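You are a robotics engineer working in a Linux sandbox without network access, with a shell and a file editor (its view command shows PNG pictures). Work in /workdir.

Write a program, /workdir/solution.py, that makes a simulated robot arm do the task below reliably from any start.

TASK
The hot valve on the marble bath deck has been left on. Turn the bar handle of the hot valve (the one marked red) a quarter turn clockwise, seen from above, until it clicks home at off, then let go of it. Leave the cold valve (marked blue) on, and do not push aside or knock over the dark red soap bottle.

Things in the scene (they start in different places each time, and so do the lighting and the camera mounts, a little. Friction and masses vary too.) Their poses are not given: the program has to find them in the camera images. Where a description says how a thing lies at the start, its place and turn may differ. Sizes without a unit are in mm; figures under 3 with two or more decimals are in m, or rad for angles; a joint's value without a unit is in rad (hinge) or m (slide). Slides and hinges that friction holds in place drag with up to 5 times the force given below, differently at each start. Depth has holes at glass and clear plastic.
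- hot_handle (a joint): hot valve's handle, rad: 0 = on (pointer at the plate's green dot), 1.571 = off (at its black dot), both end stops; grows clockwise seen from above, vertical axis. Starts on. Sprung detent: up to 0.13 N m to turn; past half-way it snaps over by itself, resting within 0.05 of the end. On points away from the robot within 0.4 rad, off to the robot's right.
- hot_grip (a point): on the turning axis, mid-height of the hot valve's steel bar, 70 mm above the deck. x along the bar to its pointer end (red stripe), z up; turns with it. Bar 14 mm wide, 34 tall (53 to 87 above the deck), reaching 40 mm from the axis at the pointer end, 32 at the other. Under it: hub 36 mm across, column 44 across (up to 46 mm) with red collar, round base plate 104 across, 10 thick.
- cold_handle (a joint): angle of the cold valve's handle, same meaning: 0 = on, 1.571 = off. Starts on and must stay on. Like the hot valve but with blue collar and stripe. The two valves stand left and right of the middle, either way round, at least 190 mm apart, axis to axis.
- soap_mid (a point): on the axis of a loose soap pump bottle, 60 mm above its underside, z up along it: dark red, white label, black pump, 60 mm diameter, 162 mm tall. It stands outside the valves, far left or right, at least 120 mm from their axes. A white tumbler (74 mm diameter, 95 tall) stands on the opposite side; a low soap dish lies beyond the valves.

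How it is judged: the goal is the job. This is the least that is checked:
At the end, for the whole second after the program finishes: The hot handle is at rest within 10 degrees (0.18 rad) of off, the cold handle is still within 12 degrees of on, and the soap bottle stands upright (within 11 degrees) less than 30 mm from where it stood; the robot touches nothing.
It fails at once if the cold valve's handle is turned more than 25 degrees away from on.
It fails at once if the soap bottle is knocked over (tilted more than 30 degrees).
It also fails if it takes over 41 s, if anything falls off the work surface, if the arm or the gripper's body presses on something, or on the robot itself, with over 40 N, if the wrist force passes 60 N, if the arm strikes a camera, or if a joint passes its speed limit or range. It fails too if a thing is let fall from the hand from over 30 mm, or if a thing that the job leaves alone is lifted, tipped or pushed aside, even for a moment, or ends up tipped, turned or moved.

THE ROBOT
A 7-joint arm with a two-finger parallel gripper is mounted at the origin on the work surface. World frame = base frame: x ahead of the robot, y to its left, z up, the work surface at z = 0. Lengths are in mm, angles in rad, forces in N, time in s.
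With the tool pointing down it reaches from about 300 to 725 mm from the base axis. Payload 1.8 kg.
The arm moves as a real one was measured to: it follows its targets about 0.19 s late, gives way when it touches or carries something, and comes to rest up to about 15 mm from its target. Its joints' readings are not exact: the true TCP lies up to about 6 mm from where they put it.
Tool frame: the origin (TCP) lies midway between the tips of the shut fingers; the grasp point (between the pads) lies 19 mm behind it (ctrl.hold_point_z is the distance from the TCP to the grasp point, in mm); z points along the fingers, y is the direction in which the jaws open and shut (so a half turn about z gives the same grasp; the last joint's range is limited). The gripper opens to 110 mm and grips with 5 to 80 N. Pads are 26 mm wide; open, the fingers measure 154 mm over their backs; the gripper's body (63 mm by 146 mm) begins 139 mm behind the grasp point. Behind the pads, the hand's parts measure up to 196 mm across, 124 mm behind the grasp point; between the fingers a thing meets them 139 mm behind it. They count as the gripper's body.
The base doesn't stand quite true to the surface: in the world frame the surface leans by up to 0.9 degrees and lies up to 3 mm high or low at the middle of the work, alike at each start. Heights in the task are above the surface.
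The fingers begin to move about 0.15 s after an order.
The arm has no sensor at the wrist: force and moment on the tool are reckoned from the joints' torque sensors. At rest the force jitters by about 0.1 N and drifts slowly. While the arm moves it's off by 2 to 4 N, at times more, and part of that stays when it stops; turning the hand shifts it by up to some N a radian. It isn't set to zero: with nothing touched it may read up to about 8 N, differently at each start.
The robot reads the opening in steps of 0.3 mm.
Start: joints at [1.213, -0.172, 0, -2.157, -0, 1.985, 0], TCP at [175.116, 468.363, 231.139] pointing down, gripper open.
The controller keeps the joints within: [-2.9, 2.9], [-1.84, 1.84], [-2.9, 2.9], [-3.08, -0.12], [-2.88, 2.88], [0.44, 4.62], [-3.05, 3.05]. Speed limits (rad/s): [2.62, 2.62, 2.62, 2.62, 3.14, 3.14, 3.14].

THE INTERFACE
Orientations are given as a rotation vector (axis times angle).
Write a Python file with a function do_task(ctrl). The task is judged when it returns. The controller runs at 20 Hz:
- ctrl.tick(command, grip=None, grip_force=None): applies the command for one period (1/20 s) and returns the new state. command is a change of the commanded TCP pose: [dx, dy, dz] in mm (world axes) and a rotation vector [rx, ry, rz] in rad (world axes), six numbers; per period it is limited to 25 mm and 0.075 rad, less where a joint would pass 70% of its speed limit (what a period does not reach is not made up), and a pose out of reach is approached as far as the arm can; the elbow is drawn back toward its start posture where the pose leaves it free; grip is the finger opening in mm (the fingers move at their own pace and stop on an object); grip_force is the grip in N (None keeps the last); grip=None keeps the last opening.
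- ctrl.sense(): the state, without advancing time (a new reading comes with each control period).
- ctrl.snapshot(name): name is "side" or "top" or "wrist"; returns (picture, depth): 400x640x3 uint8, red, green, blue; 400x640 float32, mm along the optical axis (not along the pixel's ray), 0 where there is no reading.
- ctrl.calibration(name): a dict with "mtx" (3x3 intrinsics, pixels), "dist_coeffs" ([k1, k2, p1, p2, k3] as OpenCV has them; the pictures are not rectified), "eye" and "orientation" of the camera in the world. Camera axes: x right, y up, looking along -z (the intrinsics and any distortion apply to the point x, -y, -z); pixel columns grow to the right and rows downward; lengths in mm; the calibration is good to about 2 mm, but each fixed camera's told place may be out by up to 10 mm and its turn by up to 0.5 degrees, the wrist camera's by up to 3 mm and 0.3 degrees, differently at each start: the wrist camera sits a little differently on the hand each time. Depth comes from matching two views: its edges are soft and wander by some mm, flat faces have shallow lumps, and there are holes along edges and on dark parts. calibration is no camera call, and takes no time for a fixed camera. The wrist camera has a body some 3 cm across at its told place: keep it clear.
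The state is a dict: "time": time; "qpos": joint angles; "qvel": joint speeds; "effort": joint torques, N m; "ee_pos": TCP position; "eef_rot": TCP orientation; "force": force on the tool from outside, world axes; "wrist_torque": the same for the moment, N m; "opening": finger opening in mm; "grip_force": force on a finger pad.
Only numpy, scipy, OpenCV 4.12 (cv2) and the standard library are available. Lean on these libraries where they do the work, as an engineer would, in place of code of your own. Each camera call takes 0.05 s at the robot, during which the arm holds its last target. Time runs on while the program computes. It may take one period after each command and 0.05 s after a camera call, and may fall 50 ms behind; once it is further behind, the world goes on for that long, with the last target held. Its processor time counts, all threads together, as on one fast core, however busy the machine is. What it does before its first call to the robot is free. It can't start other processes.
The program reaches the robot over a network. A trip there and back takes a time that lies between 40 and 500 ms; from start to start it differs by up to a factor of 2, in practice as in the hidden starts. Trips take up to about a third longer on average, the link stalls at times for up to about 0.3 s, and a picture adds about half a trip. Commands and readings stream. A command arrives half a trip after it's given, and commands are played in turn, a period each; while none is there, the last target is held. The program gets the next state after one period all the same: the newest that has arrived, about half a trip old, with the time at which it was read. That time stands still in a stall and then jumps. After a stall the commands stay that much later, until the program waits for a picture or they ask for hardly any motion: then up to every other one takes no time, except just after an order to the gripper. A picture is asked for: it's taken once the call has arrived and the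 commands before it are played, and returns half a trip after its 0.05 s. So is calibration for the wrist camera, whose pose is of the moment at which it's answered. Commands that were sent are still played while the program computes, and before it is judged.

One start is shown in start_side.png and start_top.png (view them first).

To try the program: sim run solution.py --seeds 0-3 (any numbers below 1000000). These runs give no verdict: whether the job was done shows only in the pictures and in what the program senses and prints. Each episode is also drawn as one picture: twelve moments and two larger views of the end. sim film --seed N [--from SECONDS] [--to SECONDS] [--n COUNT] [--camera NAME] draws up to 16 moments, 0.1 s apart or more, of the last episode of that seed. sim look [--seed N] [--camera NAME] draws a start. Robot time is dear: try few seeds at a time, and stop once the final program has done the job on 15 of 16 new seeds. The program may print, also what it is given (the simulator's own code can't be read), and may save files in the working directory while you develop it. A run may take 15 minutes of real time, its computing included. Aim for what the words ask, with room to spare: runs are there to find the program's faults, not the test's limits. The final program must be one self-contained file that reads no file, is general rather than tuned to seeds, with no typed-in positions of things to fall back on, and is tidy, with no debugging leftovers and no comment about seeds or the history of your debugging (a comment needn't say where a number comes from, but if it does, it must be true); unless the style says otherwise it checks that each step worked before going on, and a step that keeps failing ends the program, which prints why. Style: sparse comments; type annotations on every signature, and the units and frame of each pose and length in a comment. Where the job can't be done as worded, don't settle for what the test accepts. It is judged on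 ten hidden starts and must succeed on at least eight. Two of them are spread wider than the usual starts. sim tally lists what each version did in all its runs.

View /workdir/start_side.png

View /workdir/start_top.png

```bash
cd /workdir; ls -la; sim --help; sim run --help; sim look --help; sim film --help
```

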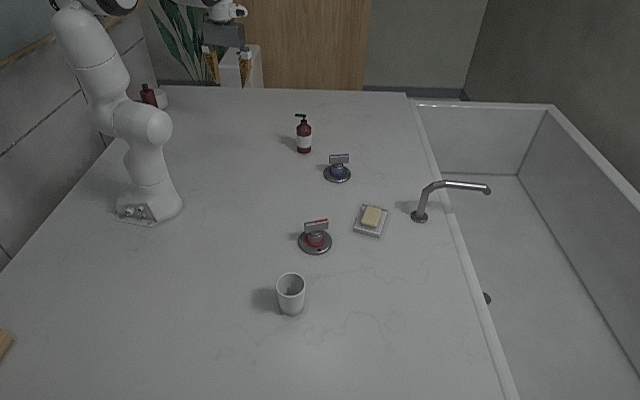

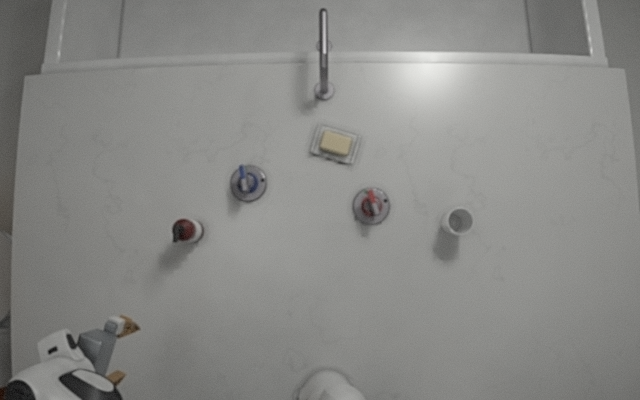

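```text
total 628
drwxr-xr-x  3 agent agent   4096 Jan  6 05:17 .
drwxr-xr-x 23 root  root    4096 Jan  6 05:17 ..
drwxr-xr-x  2 agent agent   4096 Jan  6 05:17 pics
-rw-r--r--  1 agent agent 329963 Jan  1  1970 start_side.png
-rw-r--r--  1 agent agent 298496 Jan  1  1970 start_top.png
usage: sim [-h] {run,look,film,tally} ...

positional arguments:
  {run,look,film,tally}

options:
  -h, --help            show this help message and exit
usage: sim run [-h] [--seeds SEEDS] [--film] program

positional arguments:
  program

options:
  -h, --help     show this help message and exit
  --seeds SEEDS
  --film
usage: sim look [-h] [--seed SEED] [--camera CAMERA]

options:
  -h, --help       show this help message and exit
  --seed SEED
  --camera CAMERA
usage: sim film [-h] [--seed SEED] [--from START] [--to STOP] [--n N]
                [--camera CAMERA]

options:
  -h, --help       show this help message and exit
  --seed SEED
  --from START
  --to STOP
  --n N
  --camera CAMERA
```

```bash
cd /workdir; mkdir -p data; cat > probe.py <<'E'
import numpy as np, pickle, time, os
def do_task(ctrl):
    out={}
    s=ctrl.sense(); print(s)
    for n in ("top","side","wrist"):
        out[n]=(ctrl.snapshot(n),ctrl.calibration(n)); print(n,out[n][1],ctrl.sense()["time"])
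    out["s"]=s
    k=len(os.listdir("/workdir/data"))
    pickle.dump(out,open(f"/workdir/data/p{k}.pkl","wb"))
E
sim run probe.py --seeds 0-2; ls data pics
```

```text
seed 0: ran (1.87 s)
  peaks (forces smoothed over 0.04 s; joint_speed as a share of its limit): {'wrist_N': 0.04, 'joint_speed': 0.0}
  printed:
    {'time': 0.0, 'qpos': array([ 1.21299070e+00, -1.71609496e-01, -3.51202385e-05, -2.15759328e+00,
            4.86186867e-08,  1.98481566e+00,  1.61477325e-05]), 'qvel': array([-0.00112194, -0.00056441, -0.00110979, -0.00049542,  0.00020152,
            0.00136093,  0.00028548]), 'effort': array([  1.04183991, -29.41309859,   0.87513624,  26.58444142,
             1.15869884,   2.14330418,  -0.17774644]), 'ee_pos': array([174.9753385 , 467.92650034, 230.64423205]), 'eef_rot': array([ 2.58079390e+00,  1.79023830e+00, -1.51272814e-03]), 'force': array([ 2.38229662,  3.39692876, -5.61446466]), 'wrist_torque': array([ 0.42565985, -0.64136647, -0.20988383]), 'grip_force': 0.0, 'opening': 110.466}
    top {'mtx': array([[467.59397776,   0.        , 323.81508952],
           [  0.        , 467.59397776, 202.42767931],
           [  0.        ,   0.        ,   1.        ]]), 'dist_coeffs': array([-0.14051178,  0.        ,  0.        ,  0.        ,  0.        ]), 'eye': array([ 397.11007165,    5.93281217, 1284.09786559]), 'orientation': array([ 0.083362  , -0.10364747, -1.57825085])} 0.125
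    side {'mtx': array([[370.68590948,   0.        , 313.58119476],
           [  0.        , 370.68590948, 194.09478794],
           [  0.        ,   0.        ,   1.        ]]), 'dist_coeffs': array([0.00084892, 0.        , 0.        , 0.        , 0.        ]), 'eye': array([ 556.28662247, -881.65475969,  820.17357023]), 'orientation': array([0.87651452, 0.00251297, 0.03642013])} 0.2667
    wrist {'mtx': array([[409.17890255,   0.        , 324.0792736 ],
           [  0.        , 409.17890255, 196.26829102],
           [  0.        ,   0.        ,   1.        ]]), 'dist_coeffs': array([-0.10793738,  0.        ,  0.        ,  0.        ,  0.        ]), 'eye': array([189.33527824, 550.29606357, 453.17767085]), 'orientation': array([-0.24504529,  0.04404693, -0.356369  ])} 0.5333
seed 1: ran (1.7 s)
  peaks (forces smoothed over 0.04 s; joint_speed as a share of its limit): {'wrist_N': 0.04, 'joint_speed': 0.0}
  printed:
    {'time': 0.0, 'qpos': array([ 1.21300117e+00, -1.71599900e-01, -4.97228447e-05, -2.15760370e+00,
            3.00652042e-06,  1.98484336e+00, -4.54877420e-06]), 'qvel': array([-0.00098711, -0.00022199,  0.00064935,  0.00030223,  0.00031726,
            0.00066105,  0.00054964]), 'effort': array([  1.32497477, -27.09775263,   1.24452926,  26.92906138,
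             0.79805658,   3.4585606 ,  -0.18168558]), 'ee_pos': array([174.97762104, 467.93013967, 230.63694203]), 'eef_rot': array([ 2.58078707e+00,  1.79026336e+00, -1.50749341e-03]), 'force': array([ 0.17934465, -4.08103089, -1.4705009 ]), 'wrist_torque': array([-0.20263937,  0.05403367, -0.20528351]), 'grip_force': 0.0, 'opening': 110.466}
    top {'mtx': array([[467.59397776,   0.        , 323.81508952],
           [  0.        , 467.59397776, 202.42767931],
           [  0.        ,   0.        ,   1.        ]]), 'dist_coeffs': array([-0.14051178,  0.        ,  0.        ,  0.        ,  0.        ]), 'eye': array([ 373.60680292,   17.8971483 , 1302.29845898]), 'orientation': array([ 0.09447444, -0.10580007, -1.58833313])} 0.0917
    side {'mtx': array([[370.68590948,   0.        , 313.58119476],
           [  0.        , 370.68590948, 194.09478794],
           [  0.        ,   0.        ,   1.        ]]), 'dist_coeffs': array([0.00084892, 0.        , 0.        , 0.        , 0.        ]), 'eye': array([ 555.46701615, -867.22925926,  835.98498458]), 'orientation': array([0.86081715, 0.01728743, 0.0020272 ])} 0.2167
    wrist {'mtx': array([[409.17890255,   0.        , 324.0792736 ],
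           [  0.        , 409.17890255, 196.26829102],
           [  0.        ,   0.        ,   1.        ]]), 'dist_coeffs': array([-0.10793738,  0.        ,  0.        ,  0.        ,  0.        ]), 'eye': array([189.33893332, 550.29427114, 453.17938035]), 'orientation': array([-0.24504526,  0.04404689, -0.35636913])} 0.3833
seed 2: ran (1.71 s)
  peaks (forces smoothed over 0.04 s; joint_speed as a share of its limit): {'wrist_N': 0.04, 'joint_speed': 0.0}
  printed:
    {'time': 0.0, 'qpos': array([ 1.21301526e+00, -1.71599541e-01, -4.29883829e-05, -2.15759425e+00,
           -8.38557202e-06,  1.98485176e+00,  2.42945679e-06]), 'qvel': array([ 0.00037488,  0.00014589,  0.00020639, -0.00116762,  0.00020344,
            0.00019058,  0.00026462]), 'effort': array([  0.44557404, -29.0123592 ,   0.40205156,  27.79128867,
             0.39024514,   3.18250103,  -0.04661505]), 'ee_pos': array([174.97348367, 467.9390867 , 230.64195983]), 'eef_rot': array([ 2.58077103e+00,  1.79028728e+00, -1.47454983e-03]), 'force': array([-0.18868428, -0.86232724, -5.04243082]), 'wrist_torque': array([ 0.19541458,  0.35286142, -0.07020008]), 'grip_force': 0.0, 'opening': 110.466}
    top {'mtx': array([[467.59397776,   0.        , 323.81508952],
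           [  0.        , 467.59397776, 202.42767931],
           [  0.        ,   0.        ,   1.        ]]), 'dist_coeffs': array([-0.14051178,  0.        ,  0.        ,  0.        ,  0.        ]), 'eye': array([ 388.28064431,   32.58245752, 1313.61615598]), 'orientation': array([ 0.07054858, -0.12474571, -1.55502811])} 0.0917
    side {'mtx': array([[370.68590948,   0.        , 313.58119476],
           [  0.        , 370.68590948, 194.09478794],
           [  0.        ,   0.        ,   1.        ]]), 'dist_coeffs': array([0.00084892, 0.        , 0.        , 0.        , 0.        ]), 'eye': array([ 553.4268302 , -861.44068293,  858.81449716]), 'orientation': array([ 0.83726563, -0.01275175,  0.02531225])} 0.225
    wrist {'mtx': array([[409.17890255,   0.        , 324.0792736 ],
           [  0.        , 409.17890255, 196.26829102],
           [  0.        ,   0.        ,   1.        ]]), 'dist_coeffs': array([-0.10793738,  0.        ,  0.        ,  0.        ,  0.        ]), 'eye': array([189.34159709, 550.29323693, 453.18050367]), 'orientation': array([-0.24504526,  0.04404689, -0.35636913])} 0.3833
3 run
data:
p0.pkl
p1.pkl
p2.pkl

pics:
```

```bash
cd /workdir; cat > v.py <<'E'
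import pickle,numpy as np,cv2
from scipy.spatial.transform import Rotation as R
rows=[]
for k in range(3):
    d=pickle.load(open(f"data/p{k}.pkl","rb"))
    (im,dep),c=d["top"]
    dd=cv2.applyColorMap(np.clip((dep-np.median(dep)+170)*1.2,0,255).astype(np.uint8),cv2.COLORMAP_JET)
    rows.append(np.hstack([im[...,::-1],dd,d["wrist"][0][0][...,::-1]]))
    s=d["s"];c=d["wrist"][1]
    Rt=R.from_rotvec(s["eef_rot"])
    print(Rt.as_matrix().round(3),Rt.inv().apply(c["eye"]-s["ee_pos"]),(Rt.inv()*R.from_rotvec(c["orientation"])).as_matrix().round(3))
cv2.imwrite("v.png",np.vstack(rows))
E
python3 v.py
```

View /workdir/v.png

```text
[[ 0.35   0.937 -0.   ]
 [ 0.937 -0.35  -0.001]
 [-0.001  0.    -1.   ]] [  81.91579584  -15.38520701 -222.63232028] [[-0.     0.97   0.244]
 [ 1.     0.    -0.   ]
 [-0.     0.244 -0.97 ]]
[[ 0.35   0.937 -0.   ]
 [ 0.937 -0.35  -0.001]
 [-0.001 -0.    -1.   ]] [  81.91858263  -15.39915835 -222.63747672] [[-0.     0.97   0.244]
 [ 1.     0.    -0.   ]
 [-0.     0.244 -0.97 ]]
[[ 0.35   0.937 -0.   ]
 [ 0.937 -0.35  -0.001]
 [-0.001 -0.    -1.   ]] [  81.92125069  -15.40246472 -222.62919163] [[-0.     0.97   0.244]
 [ 1.     0.    -0.   ]
 [-0.     0.244 -0.97 ]]
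```

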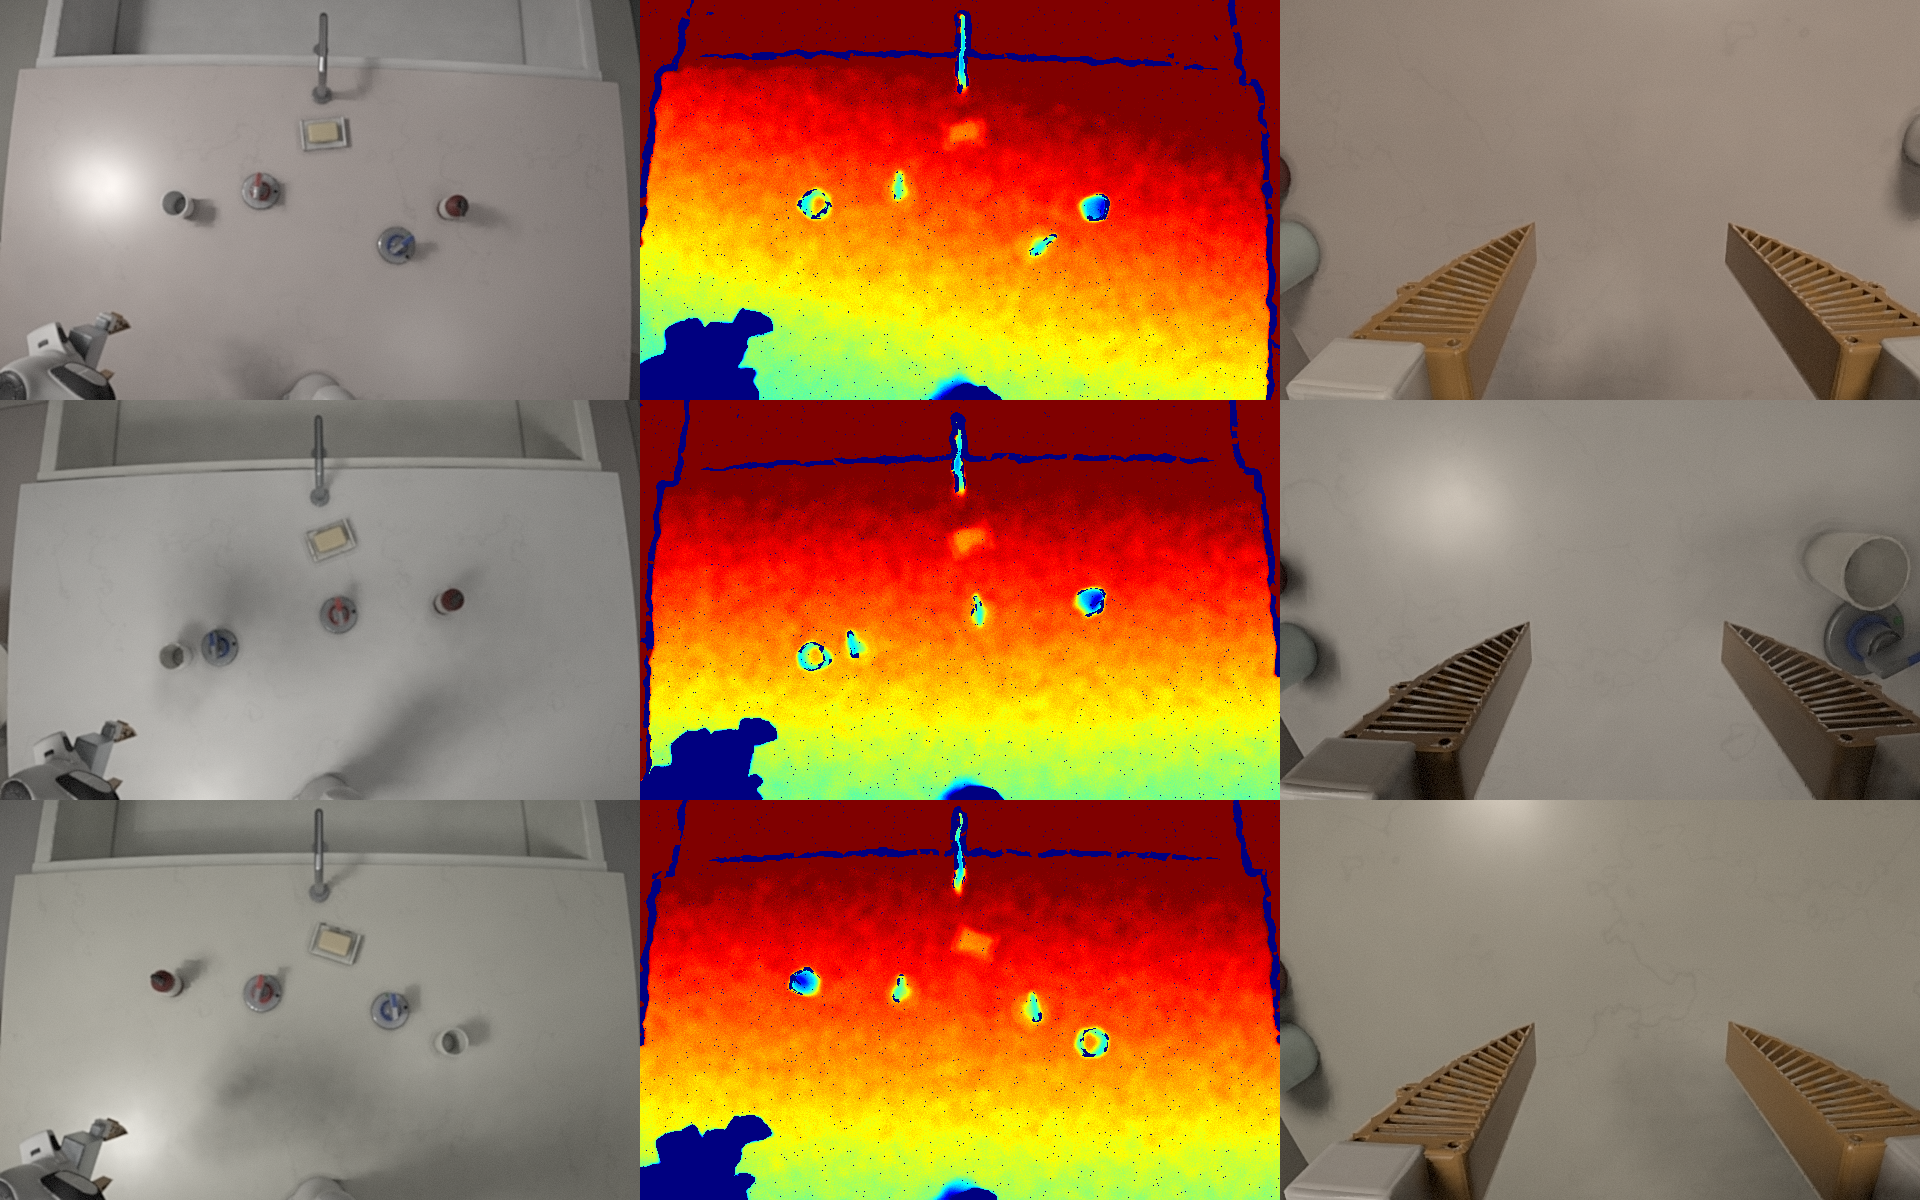

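```bash
cd /workdir; cat > per.py <<'E'
from __future__ import annotations
from dataclasses import dataclass
from typing import Any
import cv2
import numpy as np
from scipy import ndimage
from scipy.optimize import least_squares
from scipy.spatial.transform import Rotation

class View:
    def __init__(self, picture, depth, cal):
        self.mtx=np.asarray(cal["mtx"],float); self.dist=np.asarray(cal["dist_coeffs"],float)
        self.eye=np.asarray(cal["eye"],float)
        self.rot=Rotation.from_rotvec(cal["orientation"]).as_matrix()@np.diag([1.,-1,-1])
        v,u=np.indices(depth.shape,dtype=np.float32)
        n=cv2.undistortPoints(np.dstack([u,v]).reshape(-1,1,2),self.mtx,self.dist).reshape(*depth.shape,2)
        self.rays=np.dstack([n,np.ones(depth.shape)])@self.rot.T
        self.points=self.eye+self.rays*depth[...,None]
        self.valid=depth>0
        p=self.points[::6,::6][self.valid[::6,::6]]
        p=p[np.abs(p[:,2])<40]
        A=np.c_[p[:,:2],np.ones(len(p))]
        keep=np.ones(len(p),bool)
        for tol in (15,8,5,5):
            self.plane=np.linalg.lstsq(A[keep],p[keep,2],rcond=None)[0]
            keep=np.abs(A@self.plane-p[:,2])<tol
        self.height=np.where(self.valid,self.points[...,2]-self.points[...,:2]@self.plane[:2]-self.plane[2],np.nan)
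        rgb=cv2.GaussianBlur(picture.astype(np.float32),(0,0),0.8)
        white=np.median(rgb[::4,::4][np.abs(self.height[::4,::4])<4],axis=0)
        self.rgb=rgb/white
        r,g,b=np.moveaxis(self.rgb,2,0)
        self.red=(r-g-np.abs(g-b))/(r+g+b+0.3)
        self.blue=(b-np.maximum(r,g))/(r+g+b+0.3)
E
cat > v.py <<'E'
import pickle,time
from per import *
rows=[]
for k in range(3):
    d=pickle.load(open(f"data/p{k}.pkl","rb"))
    (im,dep),c=d["top"]
    t=time.time();V=View(im,dep,c);print(time.time()-t,V.plane)
    f=lambda a:cv2.applyColorMap(np.clip(np.nan_to_num(a)*255,0,255).astype(np.uint8),cv2.COLORMAP_JET)
    rows.append(cv2.resize(np.hstack([x[120:300,140:500] for x in [im[...,::-1],f(V.height/170),f(V.red/.25),f(V.blue/.25)]]),None,fx=1.4,fy=1.4))
cv2.imwrite("v.png",np.vstack(rows))
E
python3 v.py
```

View /workdir/v.png

```text
0.05303359031677246 [ 0.01102338 -0.00917083  0.67406127]
0.05187821388244629 [ 4.70568826e-03 -4.15390323e-03 -1.24529325e+01]
0.03285622596740723 [ 0.00716896 -0.00893428 -4.59689482]
```

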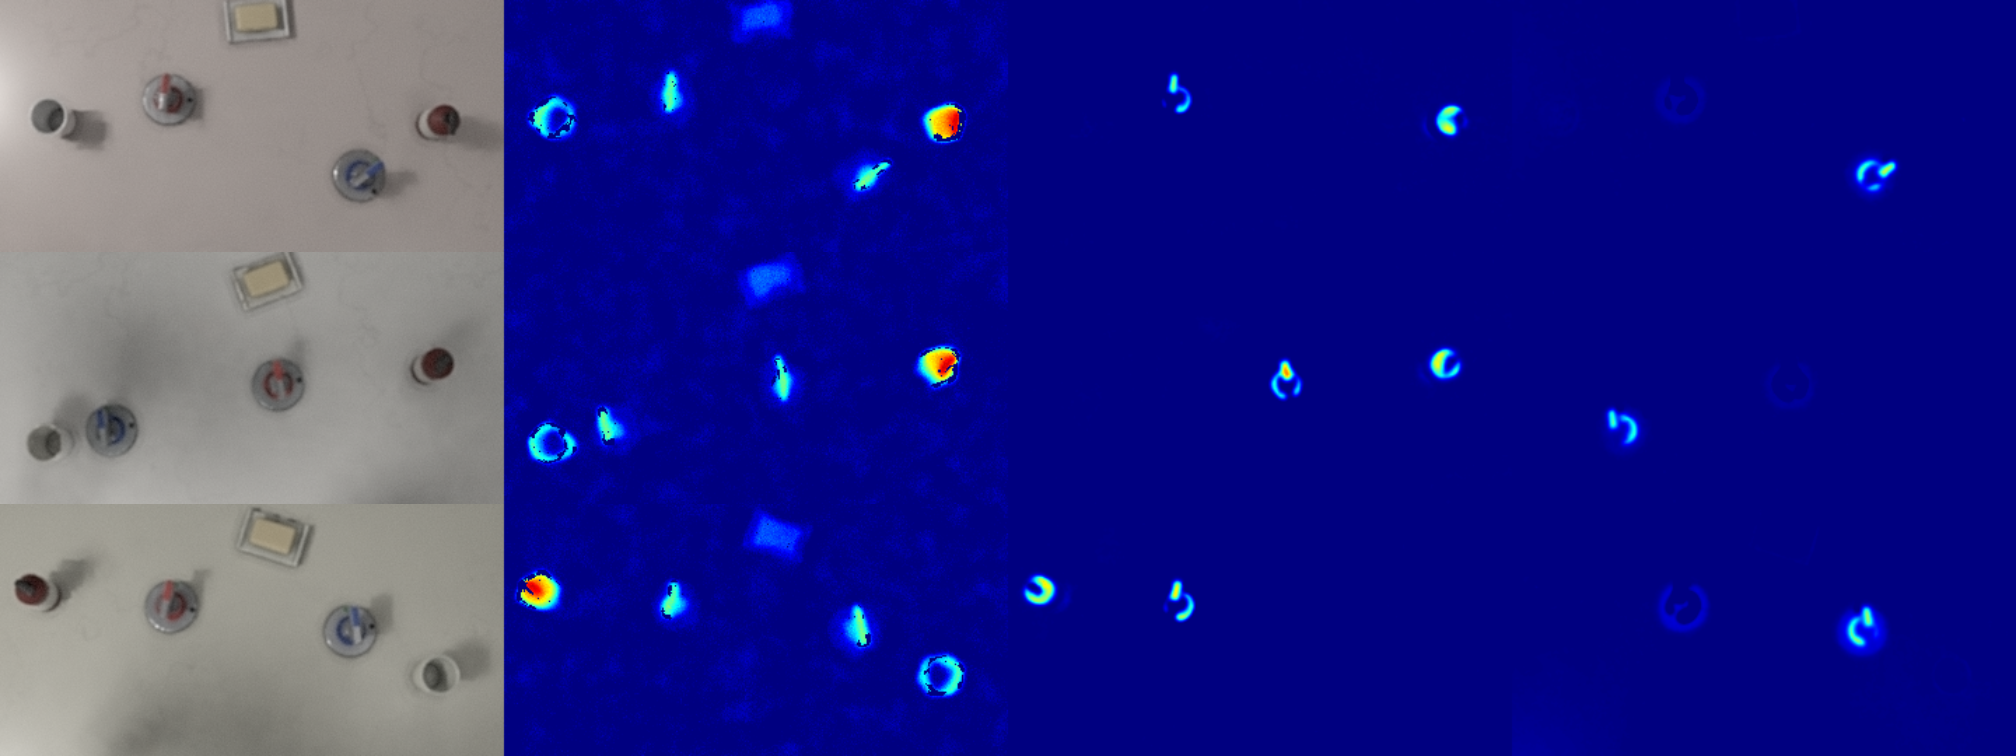

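```bash
cd /workdir; cat per.py > probe.py; cat >> probe.py <<'E'

import pickle,os
def coarse(V):
    tall=ndimage.binary_dilation(V.height>112,iterations=8)
    rad=np.linalg.norm(V.points[...,:2],axis=2)
    m=(V.red>0.05)&~tall&V.valid&(V.height>5)&(rad>250)&(rad<760)
    lab,n=ndimage.label(ndimage.binary_dilation(m,iterations=4))
    k=1+np.argmax(ndimage.sum(V.red*m,lab,range(1,n+1)))
    return V.points[m&(lab==k)].mean(0)
def down(y): return Rotation.from_euler("z",y)*Rotation.from_euler("x",np.pi)
def do_task(ctrl):
    out={}
    s=ctrl.sense(); P=s["ee_pos"].copy(); Q=Rotation.from_rotvec(s["eef_rot"]); log=[]
    out["top"]=(ctrl.snapshot("top"),ctrl.calibration("top"))
    c=coarse(View(*out["top"][0],out["top"][1])); print(c)
    def move(p,q,T,hold,grip=None):
        nonlocal P,Q
        n=int(T*20); dp=p-P; dr=(q*Q.inv()).as_rotvec(); u=np.diff((1-np.cos(np.linspace(0,np.pi,n+1)))/2)
        for a in list(u)+[0]*int(hold*20):
            s=ctrl.tick(np.r_[dp*a,dr*a],grip=grip); P=P+dp*a; Q=Rotation.from_rotvec(dr*a)*Q
            log.append(np.r_[s["time"],s["ee_pos"]-P,(Rotation.from_rotvec(s["eef_rot"])*Q.inv()).as_rotvec()*100,s["force"],s["opening"]])
        print(log[-1].round(1),s["qpos"].round(2))
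    y=np.arctan2(c[1],c[0])
    e=np.array([np.cos(y),np.sin(y)])
    move(np.r_[c[:2]-30*e,235],down(y),3,0.8,70)
    for k,(z,dy,b) in enumerate([(190,0,30),(130,0,30),(130,-1.57,10)]):
        e=np.array([np.cos(y+dy),np.sin(y+dy)])
        move(np.r_[c[:2]-b*e,z],down(y+dy),2.2 if dy else 1,1,60)
        out[k]=(ctrl.snapshot("wrist"),ctrl.calibration("wrist"),ctrl.sense())
    out["log"]=np.array(log)
    k=len(os.listdir("/workdir/data"))
    pickle.dump(out,open(f"/workdir/data/p{k}.pkl","wb"))
E
sim run probe.py --seeds 3-5
cat > v.py <<'E'
import pickle,time
from per import *
rows=[]
for k in range(3,6):
  d=pickle.load(open(f"data/p{k}.pkl","rb"))
  for j in (1,2):
    (im,dep),c,s=d[j]
    V=View(im,dep,c);print(V.plane)
    f=lambda a:cv2.applyColorMap(np.clip(np.nan_to_num(a)*255,0,255).astype(np.uint8),cv2.COLORMAP_JET)
    rows.append(cv2.resize(np.hstack([x[90:270,200:420] for x in [im[...,::-1],f(V.height/100),f(V.red/.4)]]),None,fx=1.5,fy=1.5))
cv2.imwrite("v.png",np.vstack([np.hstack(rows[i:i+2]) for i in (0,2,4)]))
np.set_printoptions(suppress=True,linewidth=200)
print(d["log"][::4].round(1))
E
python3 v.py
```

View /workdir/v.png

```text
seed 3: ran (13.29 s, 0.07 s of it while the program computed)
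  peaks (forces smoothed over 0.04 s; joint_speed as a share of its limit): {'wrist_N': 0.78, 'joint_speed': 0.36}
  printed:
    [527.0498253  -95.45184291  37.65116766]
    [ 4.  -7.7 -1.4 -2.5 -1.4  0.9 -1.   0.6 -1.9 -0.5 70.1] [ 0.19 -0.18 -0.34 -2.15 -0.08  1.97  0.07]
    [ 6.  -4.7 -2.8  0.7 -1.6  1.9 -1.1  2.8 -1.6 -0.  60.1] [ 0.01 -0.12 -0.18 -2.2  -0.05  2.07  0.04]
    [ 8.2 -4.5 -2.7 -0.2 -1.5  2.  -1.   1.4 -2.4  0.4 60.1] [-0.08 -0.05 -0.1  -2.29 -0.03  2.22  0.03]
    [11.7 -7.2 -2.9 -2.1 -1.4  0.7  1.9 -1.3 -2.3  0.2 60.1] [-0.13  0.02 -0.03 -2.21 -0.02  2.23  1.58]
seed 4: ran (13.33 s, 0.07 s of it while the program computed)
  peaks (forces smoothed over 0.04 s; joint_speed as a share of its limit): {'wrist_N': 0.57, 'joint_speed': 0.35}
  printed:
    [596.10948446 239.73488443  31.67374443]
    [ 4.  -1.1 -3.5 -3.4 -0.8 -1.2 -0.1 -4.1  2.9 -0.9 70.1] [ 0.59  0.16 -0.22 -1.76  0.02  1.93 -0.02]
    [ 6.  -3.5 -1.6 -0.7 -0.7  1.5  0.2 -4.7  2.8 -0.3 60.1] [ 0.49  0.2  -0.11 -1.81  0.02  1.99 -0.02]
    [ 8.4 -4.  -0.2 -0.9 -0.   1.8  0.2 -4.5  3.4 -1.9 60.1] [ 0.43  0.25 -0.06 -1.89  0.02  2.13 -0.02]
    [11.8 -2.7 -3.6 -2.5 -0.6 -0.8  1.5 -0.1  5.9 -1.3 60.1] [ 0.49  0.33 -0.11 -1.8   0.03  2.13  1.55]
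seed 5: ran (13.32 s, 0.07 s of it while the program computed)
  peaks (forces smoothed over 0.04 s; joint_speed as a share of its limit): {'wrist_N': 0.77, 'joint_speed': 0.36}
  printed:
    [554.81209123 -59.30231967  44.65974339]
    [ 4.  -6.  -2.3 -2.7 -1.5  0.3 -1.1  3.5 -6.5 -1.7 70.1] [ 0.25 -0.11 -0.34 -2.08 -0.06  1.97  0.05]
    [ 6.  -4.5 -3.4  0.3 -1.8  1.8 -1.1  5.4 -5.6  0.2 60.1] [ 0.07 -0.05 -0.17 -2.13 -0.03  2.06  0.03]
    [ 8.3 -4.3 -3.2 -0.4 -1.7  1.9 -1.   4.  -5.3 -0.7 60.1] [-0.01  0.01 -0.09 -2.21 -0.02  2.21  0.03]
    [ 11.7  -6.4  -3.3  -2.1  -1.5   0.4   1.9   3.6 -10.2  -0.6  60.1] [-0.04  0.08 -0.05 -2.13 -0.01  2.21  1.58]
seed 3 drawn, picture: /workdir/pics/film_6_3.png
seed 4 drawn, picture: /workdir/pics/film_6_4.png
seed 5 drawn, picture: /workdir/pics/film_6_5.png
3 run
[ 0.01545045 -0.01912469 -7.84073886]
[ 0.01821603 -0.01992568 -9.49071149]
[  0.01752229  -0.02183758 -10.39506533]
[ 0.01612946 -0.02042824 -9.59044525]
[ 0.01876746 -0.01604495 -9.18327038]
[  0.02018523  -0.01344802 -10.71408232]
[[  0.2  -0.3   0.2  -0.   -0.   -0.    0.1  -5.2  -1.   -1.3 110.5]
 [  0.4  -6.7   4.1  -0.1  -0.    0.    1.4  -5.2  -1.   -1.3 105.6]
 [  0.6 -18.6  11.9  -0.3   0.    0.1   3.9  -6.    0.6  -1.3  70.7]
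 [  0.8 -28.9  19.9  -1.5  -0.1   0.4   5.9  -4.9   0.   -1.6  70.1]
 [  1.  -36.9  27.   -3.1  -0.1   0.8   7.3  -5.8   0.8  -0.6  70.1]
 [  1.2 -43.5  32.5  -4.1  -0.1   1.1   8.3  -5.2   0.9  -2.   70.1]
 [  1.4 -48.   35.3  -4.    0.    1.    9.   -4.9   0.8  -0.3  70.1]
 [  1.6 -52.8  34.1  -4.8   0.1   1.1   9.4  -5.8   0.7  -1.7  70.1]
 [  1.8 -56.6  29.   -4.2   0.6   1.1   9.3  -5.9   1.6  -1.9  70.1]
 [  2.  -57.3  27.   -2.    1.2   0.6   9.1  -6.    1.9  -1.3  70.1]
 [  2.2 -53.2  24.   -1.9   1.   -0.3   8.5  -5.8   3.1  -1.7  70.1]
 [  2.4 -45.2  19.1  -2.6   0.2  -1.4   7.6  -5.7   1.6  -1.3  70.1]
 [  2.6 -38.2  14.1  -2.9  -0.5  -1.9   6.5  -6.    2.4  -0.9  70.1]
 [  2.8 -29.5   8.7  -2.9  -0.7  -1.9   4.6  -4.7   2.5  -0.9  70.1]
 [  3.  -19.    2.7  -3.1  -0.9  -1.7   2.6  -6.5   2.3  -0.7  70.1]
 [  3.2  -6.7  -4.5  -3.4  -1.2  -1.6   0.3  -5.1   2.9  -1.8  70.1]
 [  3.4  -1.1  -6.6  -3.7  -1.3  -1.5  -0.4  -3.9   2.7  -0.7  70.1]
 [  3.6  -0.9  -4.7  -3.6  -1.1  -1.4  -0.2  -3.5   3.   -1.   70.1]
 [  3.8  -1.1  -3.7  -3.4  -0.9  -1.3  -0.1  -4.2   2.9  -0.8  70.1]
 [  4.   -1.1  -3.5  -3.2  -0.8  -1.2  -0.1  -4.1   2.9  -0.9  70.1]
 [  4.2  -1.2  -2.9   3.   -0.5  -1.1  -0.   -4.1   2.5  -0.7  70.1]
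 [  4.4  -1.4  -2.7  15.2  -0.4  -1.    0.   -4.1   2.4  -0.6  62.3]
 [  4.6  -2.   -2.5  26.   -0.5  -0.5   0.1  -4.1   2.8  -0.2  60.1]
 [  4.8  -3.3  -3.1  26.5  -1.    0.7   0.1  -4.4   2.9   0.7  60.1]
 [  5.   -3.1  -3.1  14.1  -1.2   1.1   0.1  -4.8   3.3  -0.8  60.1]
 [  5.2  -3.3  -3.    2.7  -1.2   1.4   0.1  -4.6   2.8  -0.7  60.1]
 [  5.4  -3.5  -2.7  -0.5  -1.1   1.5   0.1  -4.7   3.2   0.1  60.1]
 [  5.6  -3.3  -2.3  -0.5  -0.9   1.4   0.1  -4.6   2.9  -0.1  60.1]
 [  5.8  -3.4  -1.9  -0.6  -0.8   1.5   0.2  -4.6   2.9  -0.3  60.1]
 [  6.4  -3.7  -1.1  -0.5  -0.4   1.6   0.2  -4.6   2.1  -0.2  60.1]
 [  6.6  -3.6  -0.9   7.9  -0.4   1.6   0.2  -4.7   2.1  -0.   60.1]
 [  6.8  -3.5  -0.6  20.7  -0.2   1.4   0.2  -3.9   2.8   0.4  60.1]
 [  7.   -3.7  -0.8  25.9  -0.2   1.4   0.2  -5.    2.2   0.3  60.1]
 [  7.2  -3.8  -1.   19.7  -0.3   1.5   0.2  -4.1   2.8  -0.2  60.1]
 [  7.4  -4.1  -1.2   5.7  -0.4   1.7   0.2  -4.9   3.1  -1.1  60.1]
 [  7.6  -4.2  -1.1  -0.8  -0.4   1.8   0.2  -5.    2.9  -1.6  60.1]
 [  7.8  -3.9  -0.8  -0.9  -0.3   1.7   0.2  -4.7   2.8  -1.7  60.1]
 [  8.   -3.9  -0.6  -0.9  -0.2   1.7   0.2  -4.7   3.1  -1.7  60.1]
 [  8.2  -3.9  -0.4  -0.9  -0.1   1.8   0.2  -4.4   3.3  -1.9  60.1]
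 [  8.6  -4.1  -0.1  -0.9   0.1   1.8   0.4  -4.3   3.2  -2.   60.1]
 [  8.8  -4.8  -0.7  -0.9   0.1   1.8   5.1  -4.4   3.   -2.   60.1]
 [  9.   -6.3  -2.3  -0.9   0.2   1.8  12.7  -4.5   2.9  -1.5  60.1]
 [  9.2  -8.6  -4.3  -0.9   0.3   1.8  19.9  -4.3   3.7   0.3  60.1]
 [  9.4 -11.5  -6.8  -0.8   0.3   1.7  25.4  -5.1   3.8  -0.2  60.1]
 [  9.6 -13.5  -8.   -0.6   0.3   1.5  29.   -3.9   2.9  -0.8  60.1]
 [  9.8 -13.   -8.5  -0.7   0.    1.1  30.5  -3.4   3.8  -1.1  60.1]
 [ 10.  -11.4  -9.1  -1.1  -0.4   0.6  29.5  -4.6   5.   -1.2  60.1]
 [ 10.2  -9.   -9.3  -1.6  -0.8   0.1  25.5  -3.1   5.7  -1.3  60.1]
 [ 10.4  -6.8  -8.6  -1.9  -1.   -0.4  20.4  -3.3   4.9  -0.8  60.1]
 [ 10.6  -4.9  -7.4  -2.2  -0.9  -0.7  14.2  -1.6   5.5  -1.5  60.1]
 [ 10.8  -2.9  -6.2  -2.4  -0.9  -0.9   6.5  -1.6   5.2  -1.4  60.1]
 [ 11.   -2.   -5.8  -2.5  -0.9  -0.9   2.6  -1.2   5.9  -1.1  60.1]
 [ 11.2  -1.8  -5.7  -2.4  -0.9  -0.9   1.8  -1.3   5.9  -0.9  60.1]
 [ 11.4  -1.9  -5.4  -2.4  -0.9  -0.9   1.6  -1.3   6.1  -0.7  60.1]
 [ 11.6  -2.4  -4.2  -2.5  -0.7  -0.9   1.6  -0.6   6.   -1.2  60.1]]
```

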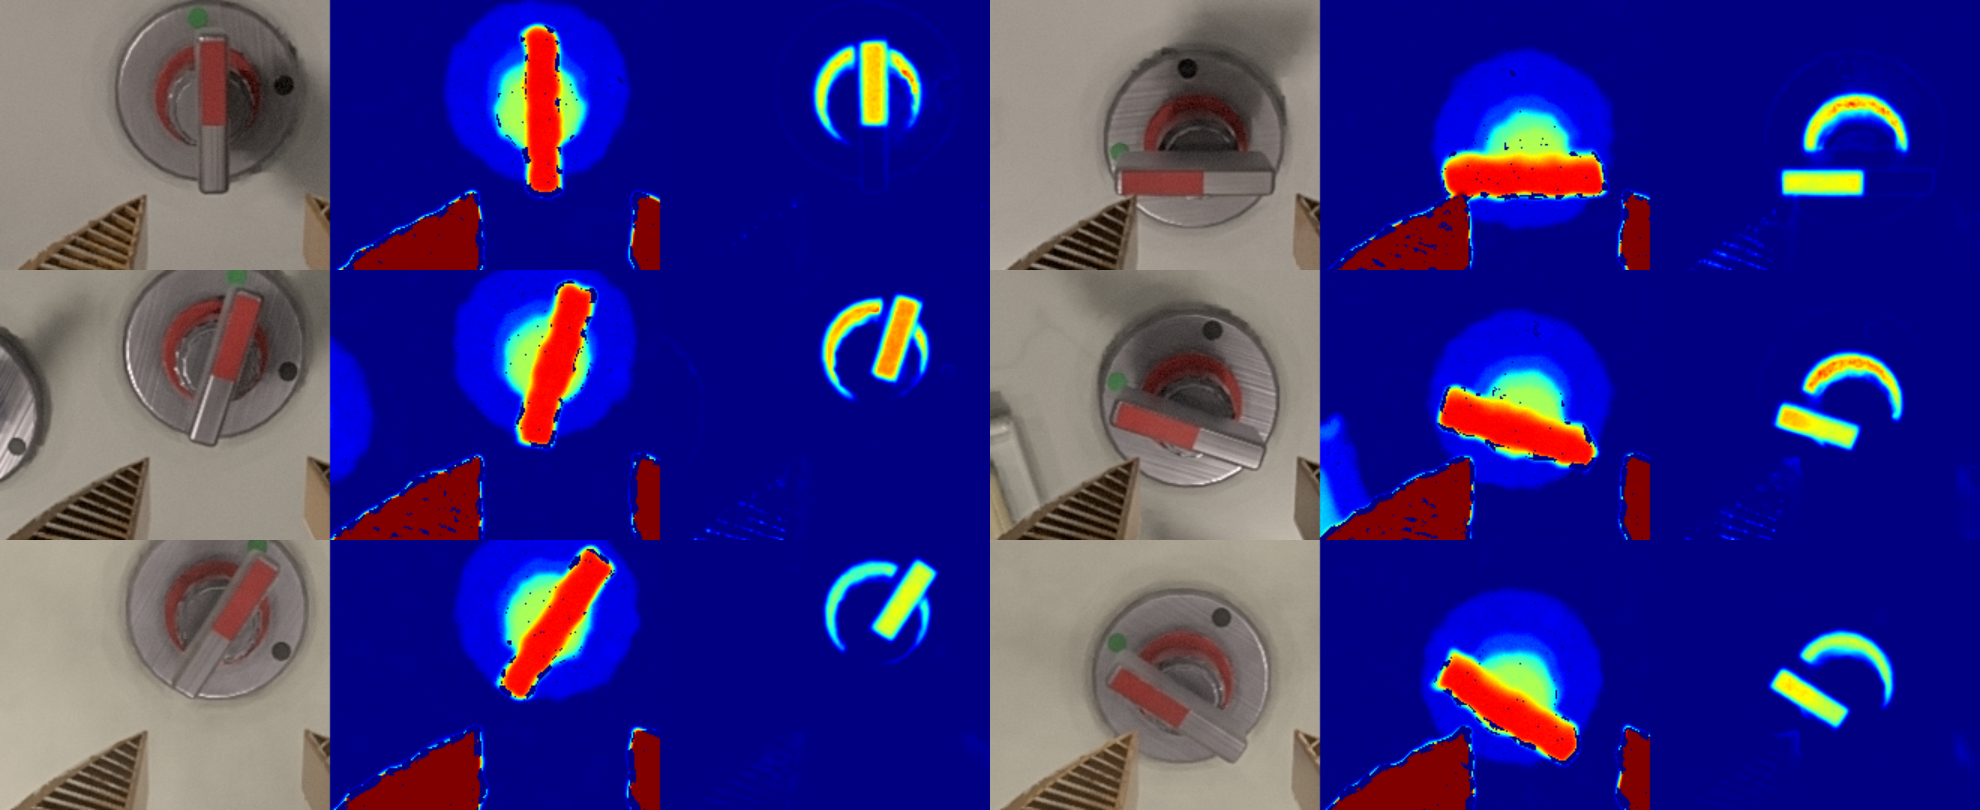

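```bash
cd /workdir; cat > solution.py <<'E'
"""Turn the hot valve off: find it from above, measure it with the wrist camera,
grip its bar over the axis, turn a quarter clockwise, let go and look again.

Lengths are in mm, angles in rad, forces in N and times in s. Points and orientations are
in the world frame unless noted; a "height" is measured from the deck, and a "yaw" is
counter-clockwise from world x, seen from above.
"""
from __future__ import annotations

from dataclasses import dataclass
from typing import Any

import cv2
import numpy as np
from scipy import ndimage
from scipy.spatial.transform import Rotation

PERIOD = 0.05  # s
TIME_LIMIT = 41.0  # s
ATTEMPT_TIME = 14.0  # s needed for one more grip, turn and look
TRIES = 3

QUARTER_TURN = np.pi / 2
SNAP_GAP = 0.03  # rad left to the detent, so that the hand does not force the end stop
OFF_TOLERANCE = 0.09  # rad

BAR_TOP = 87.0  # mm, height
BAR_LENGTH, BAR_WIDTH = 72.0, 14.0  # mm
BAR_MIDDLE = 4.0  # mm from the axis toward the pointer end
TALLER_THAN_VALVE = 112.0  # mm, height
REACH = (250.0, 780.0)  # mm from the base axis, where the valve is sought

TRAVEL_HEIGHT = 235.0  # mm, TCP
SURVEY_HEIGHT = 195.0  # mm, TCP, still above the bottle
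LOOK_HEIGHT = 130.0  # mm, TCP
ENTRY_HEIGHT = 105.0  # mm, TCP, just above the bar
GRIP_HEIGHT = 63.0  # mm, TCP, fingertips clear of the hub
LOOK_BACK = 25.0  # mm along tool -x, so that the fingers do not hide the bar
OPENING = 44.0  # mm, narrow, as the tumbler may stand close by
GRIP_FORCE = 30.0  # N

BUMP_FORCE = 15.0  # N of change that stops a descent
JAM_FORCE = 35.0  # N of change that stops the turn

UP = np.array([0.0, 0.0, 1.0])


class StepFailed(Exception):
    """A step did not have the expected result."""


def wrap(angle: float) -> float:
    return float((angle + np.pi) % (2 * np.pi) - np.pi)


def pointing_down(yaw: float, normal: np.ndarray = UP) -> Rotation:
    """Tool orientation with z against the unit vector `normal` and x at `yaw`."""
    return Rotation.from_rotvec(np.cross(UP, normal)) * Rotation.from_euler("xz", [np.pi, yaw])


@dataclass
class Handle:
    foot: np.ndarray  # mm, world: where the turning axis meets the deck
    axis: np.ndarray  # unit vector, world, upward
    yaw: float  # rad, of the pointer

    def tool_pose(self, height: float, back: float = 0.0,
                  turn: float = 0.0) -> tuple[np.ndarray, Rotation]:
        """World TCP pose (mm) at `height`, jaws across the bar once it is turned clockwise
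        by `turn`, and drawn `back` mm along the bar."""
        rot = pointing_down(self.yaw - turn, self.axis)
        return self.foot + height * self.axis - rot.apply([back, 0.0, 0.0]), rot


class View:
    """One picture as per-pixel world points (mm), heights (mm) and redness."""

    def __init__(self, picture: np.ndarray, depth: np.ndarray, calibration: dict[str, Any]) -> None:
        rows, cols = np.indices(depth.shape, dtype=np.float32)
        flat = cv2.undistortPoints(np.dstack([cols, rows]).reshape(-1, 1, 2),
                                   np.asarray(calibration["mtx"], float),
                                   np.asarray(calibration["dist_coeffs"], float))
        rays = np.dstack([flat.reshape(*depth.shape, 2), np.ones(depth.shape)]) * [1, -1, -1]
        self.rays = rays @ Rotation.from_rotvec(calibration["orientation"]).as_matrix().T
        self.eye = np.asarray(calibration["eye"], float)
        self.points = self.eye + self.rays * np.where(depth > 0, depth, np.nan)[..., None]
        self.normal, self.offset = self._fit_deck()
        self.height = self.points @ self.normal - self.offset

        rgb = cv2.GaussianBlur(picture.astype(np.float32), (0, 0), 0.8)
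        deck_colour = np.median(rgb[::4, ::4][np.abs(self.height[::4, ::4]) < 5], axis=0)
        r, g, b = np.moveaxis(rgb / deck_colour, 2, 0)
        self.redness = (r - g - np.abs(g - b)) / (r + g + b + 0.3)

    def _fit_deck(self) -> tuple[np.ndarray, float]:
        """Unit normal and offset (mm) of the deck's plane in the world."""
        points = self.points[::6, ::6].reshape(-1, 3)
        points = points[np.abs(points[:, 2]) < 45]
        if len(points) < 300:
            raise StepFailed("the deck is not in the depth picture")
        design = np.c_[points[:, :2], np.ones(len(points))]
        inliers = np.ones(len(points), bool)
        for tolerance in (15.0, 8.0, 5.0, 4.0, 4.0):
            fit = np.linalg.lstsq(design[inliers], points[inliers, 2], rcond=None)[0]
            inliers = np.abs(design @ fit - points[:, 2]) < tolerance
        normal = np.array([-fit[0], -fit[1], 1.0])
        scale = np.linalg.norm(normal)
        return normal / scale, float(fit[2] / scale)

    def at_height(self, mask: np.ndarray, height: float) -> np.ndarray:
        """World points (mm) where the masked pixels' rays reach `height`."""
        rays = self.rays[mask]
        reach = (self.offset + height - self.eye @ self.normal) / (rays @ self.normal)
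        return self.eye + rays * reach[:, None]


def heaviest_blob(mask: np.ndarray, weight: np.ndarray, bridge: int) -> np.ndarray:
    """The connected part of `mask` with most weight; parts grow by `bridge` pixels to join."""
    labels, count = ndimage.label(ndimage.binary_dilation(mask, iterations=bridge))
    if count == 0:
        return mask
    totals = np.bincount(labels[mask], weight[mask], count + 1)
    return mask & (labels == np.argmax(totals))


def find_hot_valve(view: View) -> np.ndarray:
    """Rough world x, y (mm) of the valve: the red thing that is lower than the bottle."""
    tall = ndimage.binary_opening(view.height > TALLER_THAN_VALVE)
    radius = np.linalg.norm(view.points[..., :2], axis=2)
    red = ((view.redness > 0.04) & (view.height > 5) & (radius > REACH[0]) & (radius < REACH[1])
           & ~ndimage.binary_dilation(tall, iterations=12))
    valve = heaviest_blob(red, view.redness, 4)
    if valve.sum() < 15:
        raise StepFailed("no red valve in the top picture")
    return view.points[valve][:, :2].mean(axis=0)


def measure_handle(view: View, near: np.ndarray) -> Handle:
    """Pose of the red-striped bar around world x, y `near` (mm), from a wrist picture."""
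    close = np.linalg.norm(view.points[..., :2] - near, axis=2) < 80
    level = close & (np.abs(view.height - BAR_TOP) < 10)
    bar = heaviest_blob(level, np.clip(view.redness, 0, None), 1)
    if bar.sum() < 300:
        raise StepFailed("no bar in the wrist picture")
    bar = ndimage.binary_fill_holes(ndimage.binary_closing(bar, iterations=2))
    top = float(np.nanmedian(view.height[bar]))
    stripe_redness = np.percentile(view.redness[bar], 85)
    if stripe_redness < 0.05:
        raise StepFailed("the bar has no red stripe")
    stripe = heaviest_blob(bar & (view.redness > stripe_redness / 2), view.redness, 1)

    points = view.at_height(bar, top)
    middle = points.mean(axis=0)
    variances, directions = np.linalg.eigh(np.cov(points.T))
    width, length = np.sqrt(12 * variances[1:])
    if abs(length - BAR_LENGTH) > 12 or abs(width - BAR_WIDTH) > 8:
        raise StepFailed(f"what should be the bar measures {length:.0f} by {width:.0f} mm")

    # The stripe's edges are sharper than those in the depth: it fixes the centre line.
    stripe_points = view.at_height(stripe, top)
    to_stripe = stripe_points.mean(axis=0) - middle
    stripe_direction = np.linalg.eigh(np.cov(stripe_points.T))[1][:, 2]
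    pointer = sum(d * np.sign(d @ to_stripe) for d in (directions[:, 2], stripe_direction))
    pointer /= np.linalg.norm(pointer)
    on_axis = middle + to_stripe - (to_stripe @ pointer + BAR_MIDDLE) * pointer
    return Handle(on_axis - BAR_TOP * view.normal, view.normal,
                  float(np.arctan2(pointer[1], pointer[0])))


class Arm:
    """Smooth TCP moves that correct for the arm's coming to rest beside its target."""

    SPEED = 250.0  # mm/s, mean over a move
    TURN_RATE = 0.75  # rad/s, mean over a move

    def __init__(self, ctrl: Any) -> None:
        self.ctrl = ctrl
        self.state = ctrl.sense()
        # Where the TCP is meant to be (mm, world); the command differs by the corrections.
        self.position, self.rotation = self.pose()

    def pose(self) -> tuple[np.ndarray, Rotation]:
        """Measured TCP pose (mm, world)."""
        return np.array(self.state["ee_pos"]), Rotation.from_rotvec(self.state["eef_rot"])

    def error(self) -> tuple[np.ndarray, np.ndarray]:
        """Shift (mm) and rotation vector (rad), world axes, from the TCP to its goal."""
        position, rotation = self.pose()
        return self.position - position, (self.rotation * rotation.inv()).as_rotvec()

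    def hold(self, duration: float) -> None:
        for _ in range(round(duration / PERIOD)):
            self.state = self.ctrl.tick(np.zeros(6))

    def rest(self) -> None:
        """Wait until all commands are played and the arm stands still."""
        self.ctrl.calibration("wrist")  # answered only after the commands before it
        self.hold(0.2)
        for _ in range(20):
            if np.abs(self.state["qvel"]).max() < 0.02:
                return
            self.hold(PERIOD)

    def move(self, position: np.ndarray, rotation: Rotation, speed: float = SPEED,
             turn_rate: float = TURN_RATE, force_limit: float = np.inf) -> None:
        """Go straight to a world pose (mm); stop if the force changes by over `force_limit`."""
        shift = position - self.position
        turn = (rotation * self.rotation.inv()).as_rotvec()
        duration = max(np.linalg.norm(shift) / speed, np.linalg.norm(turn) / turn_rate, 0.5)
        progress = (1 - np.cos(np.linspace(0, np.pi, round(duration / PERIOD) + 1))) / 2
        start_force = np.array(self.state["force"])
        for share in np.r_[np.diff(progress), np.zeros(2)]:
            self.state = self.ctrl.tick(share * np.r_[shift, turn])
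            self.position = self.position + share * shift
            self.rotation = Rotation.from_rotvec(share * turn) * self.rotation
            force = np.linalg.norm(self.state["force"] - start_force)
            if force > force_limit:
                raise StepFailed(f"the hand met a force of {force:.0f} N")

    def settle(self, tolerance: float, rounds: int = 3) -> None:
        """Nudge the command until the TCP rests within `tolerance` mm of its goal."""
        self.rest()
        for _ in range(rounds):
            shift, turn = self.error()
            if np.linalg.norm(shift) < tolerance and np.linalg.norm(turn) < 0.015:
                return
            if np.linalg.norm(shift) > 30:
                raise StepFailed(f"the arm stopped {np.linalg.norm(shift):.0f} mm from its goal")
            for _ in range(3):
                self.state = self.ctrl.tick(np.r_[shift, turn] / 3)
            self.hold(0.1)
            self.rest()

    def order_fingers(self, opening: float) -> None:
        self.state = self.ctrl.tick(np.zeros(6), grip=opening, grip_force=GRIP_FORCE)

    def move_fingers(self, opening: float) -> float:
        """Order `opening` (mm), wait for the fingers to stop, and return their opening."""
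        self.order_fingers(opening)
        self.rest()
        for _ in range(10):
            before = self.state
            self.hold(0.15)
            fresh = self.state["time"] > before["time"] + PERIOD
            if fresh and abs(self.state["opening"] - before["opening"]) < 0.5:
                break
        return float(self.state["opening"])


def take_view(ctrl: Any, camera: str) -> View:
    picture, depth = ctrl.snapshot(camera)
    return View(picture, depth, ctrl.calibration(camera))


def locate_valve(ctrl: Any) -> np.ndarray:
    """Rough world x, y (mm) of the hot valve."""
    for _ in range(TRIES):
        try:
            return find_hot_valve(take_view(ctrl, "top"))
        except StepFailed as failure:
            reason = failure
    raise reason


def look(arm: Arm, near: np.ndarray) -> Handle:
    """Measure the handle around world x, y `near` (mm), stepping up and back if that fails."""
    for attempt in range(TRIES):
        if attempt:
            arm.move(arm.position + arm.rotation.apply([-10.0, 0.0, -15.0]), arm.rotation)
        arm.rest()
        try:
            return measure_handle(take_view(arm.ctrl, "wrist"), near)
        except StepFailed as failure:
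            reason = failure
    raise reason


def approach(arm: Arm, near: np.ndarray) -> Handle:
    """Bring the hand over the valve at world x, y `near` (mm), in line with its bar."""
    arm.order_fingers(OPENING)
    rough = Handle(np.r_[near, 0.0], UP, float(np.arctan2(near[1], near[0])))
    arm.move(*rough.tool_pose(TRAVEL_HEIGHT, LOOK_BACK))
    arm.move(*rough.tool_pose(SURVEY_HEIGHT, LOOK_BACK))
    handle = look(arm, near)
    arm.move(*handle.tool_pose(LOOK_HEIGHT, LOOK_BACK), speed=80.0)
    return look(arm, handle.foot[:2])


def grip_bar(arm: Arm, handle: Handle) -> None:
    arm.move(*handle.tool_pose(ENTRY_HEIGHT), speed=60.0)
    arm.settle(2.5, rounds=2)
    arm.move(*handle.tool_pose(GRIP_HEIGHT), speed=45.0, force_limit=BUMP_FORCE)
    arm.settle(1.5)
    miss = np.linalg.norm(arm.error()[0])
    if miss > 5:
        raise StepFailed(f"the hand rests {miss:.0f} mm from the grip")
    opening = arm.move_fingers(0.0)
    if abs(opening - BAR_WIDTH) > 7:
        raise StepFailed(f"the fingers closed to {opening:.0f} mm, which is not the bar")


def turn_bar(arm: Arm, handle: Handle, angle: float) -> None:
    """Turn the gripped bar clockwise by `angle` (rad) about its axis."""
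    arm.move(*handle.tool_pose(GRIP_HEIGHT, turn=angle), turn_rate=0.55, force_limit=JAM_FORCE)
    arm.rest()


def let_go(arm: Arm, handle: Handle) -> None:
    """Open the fingers, rise clear of the bar and draw back to where it can be seen."""
    if not any(arm.move_fingers(OPENING) > OPENING - 5 for _ in range(TRIES)):
        raise StepFailed("the fingers do not open")
    arm.move(handle.tool_pose(ENTRY_HEIGHT)[0], arm.rotation, speed=60.0)
    back = arm.rotation.apply([LOOK_BACK, 0.0, 0.0])
    arm.move(handle.tool_pose(LOOK_HEIGHT)[0] - back, arm.rotation)


def shut_valve(ctrl: Any) -> None:
    arm = Arm(ctrl)
    handle = approach(arm, locate_valve(ctrl))
    off_yaw = handle.yaw - QUARTER_TURN
    remaining = QUARTER_TURN
    for _ in range(TRIES):
        if arm.state["time"] > TIME_LIMIT - ATTEMPT_TIME:
            break
        try:
            grip_bar(arm, handle)
            turn_bar(arm, handle, remaining - SNAP_GAP)
        except StepFailed as failure:
            print(f"Letting go early: {failure}.")
        let_go(arm, handle)
        handle = look(arm, handle.foot[:2])
        remaining = wrap(handle.yaw - off_yaw)
        if abs(remaining) < OFF_TOLERANCE:
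            print(f"The hot valve is off: turned by {np.degrees(QUARTER_TURN - remaining):.1f} degrees.")
            return
    raise StepFailed(f"the handle is still {np.degrees(remaining):.0f} degrees from off")


def do_task(ctrl: Any) -> None:
    try:
        shut_valve(ctrl)
    except StepFailed as failure:
        print(f"Stopped: {failure}.")
E
cat > v.py <<'E'
import pickle,time
from solution import *
np.set_printoptions(suppress=True,precision=3)
for k in range(6):
  d=pickle.load(open(f"data/p{k}.pkl","rb"))
  c=find_hot_valve(View(*d["top"][0],d["top"][1]));print(k,c)
  if k<3: continue
  for j in range(3):
    (im,dep),cal,s=d[j]
    t=time.time();h=measure_handle(View(im,dep,cal),c)
    Rt=Rotation.from_rotvec(s["eef_rot"])
    print("  ",h.foot,h.axis,round(h.yaw,3),round(time.time()-t,3),Rt.inv().apply(cal["eye"]-s["ee_pos"]))
print(pointing_down(0.5).as_matrix())
E
python3 v.py
```

```text
0 [586.62  158.931]
1 [512.622 -29.602]
2 [580.074 148.871]
3 [527.01  -96.795]
   [527.508 -98.905   2.211] [-0.016  0.02   1.   ] -0.168 0.06 [  81.913  -15.404 -222.622]
   [527.157 -98.13    2.514] [-0.015  0.019  1.   ] -0.158 0.06 [  81.918  -15.407 -222.63 ]
   [525.963 -97.395   2.163] [-0.018  0.02   1.   ] -0.164 0.059 [  81.916  -15.407 -222.633]
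4 [554.111 -59.425]
   [561.475 -68.715   0.957] [-0.017  0.023  1.   ] -0.406 0.057 [  81.917  -15.401 -222.635]
   [561.088 -67.653   0.892] [-0.018  0.022  1.   ] -0.399 0.057 [  81.918  -15.394 -222.63 ]
   [558.073 -68.317   0.767] [-0.016  0.021  1.   ] -0.404 0.057 [  81.911  -15.4   -222.63 ]
5 [595.882 239.26 ]
   [607.864 243.438  -2.148] [-0.019  0.016  1.   ] -0.196 0.056 [  81.918  -15.418 -222.636]
   [607.338 243.766  -1.981] [-0.019  0.016  1.   ] -0.185 0.056 [  81.92   -15.395 -222.63 ]
   [605.083 243.541  -2.191] [-0.02   0.014  1.   ] -0.192 0.057 [  81.917  -15.401 -222.627]
[[ 0.878  0.479  0.   ]
 [ 0.479 -0.878 -0.   ]
 [ 0.     0.    -1.   ]]
```

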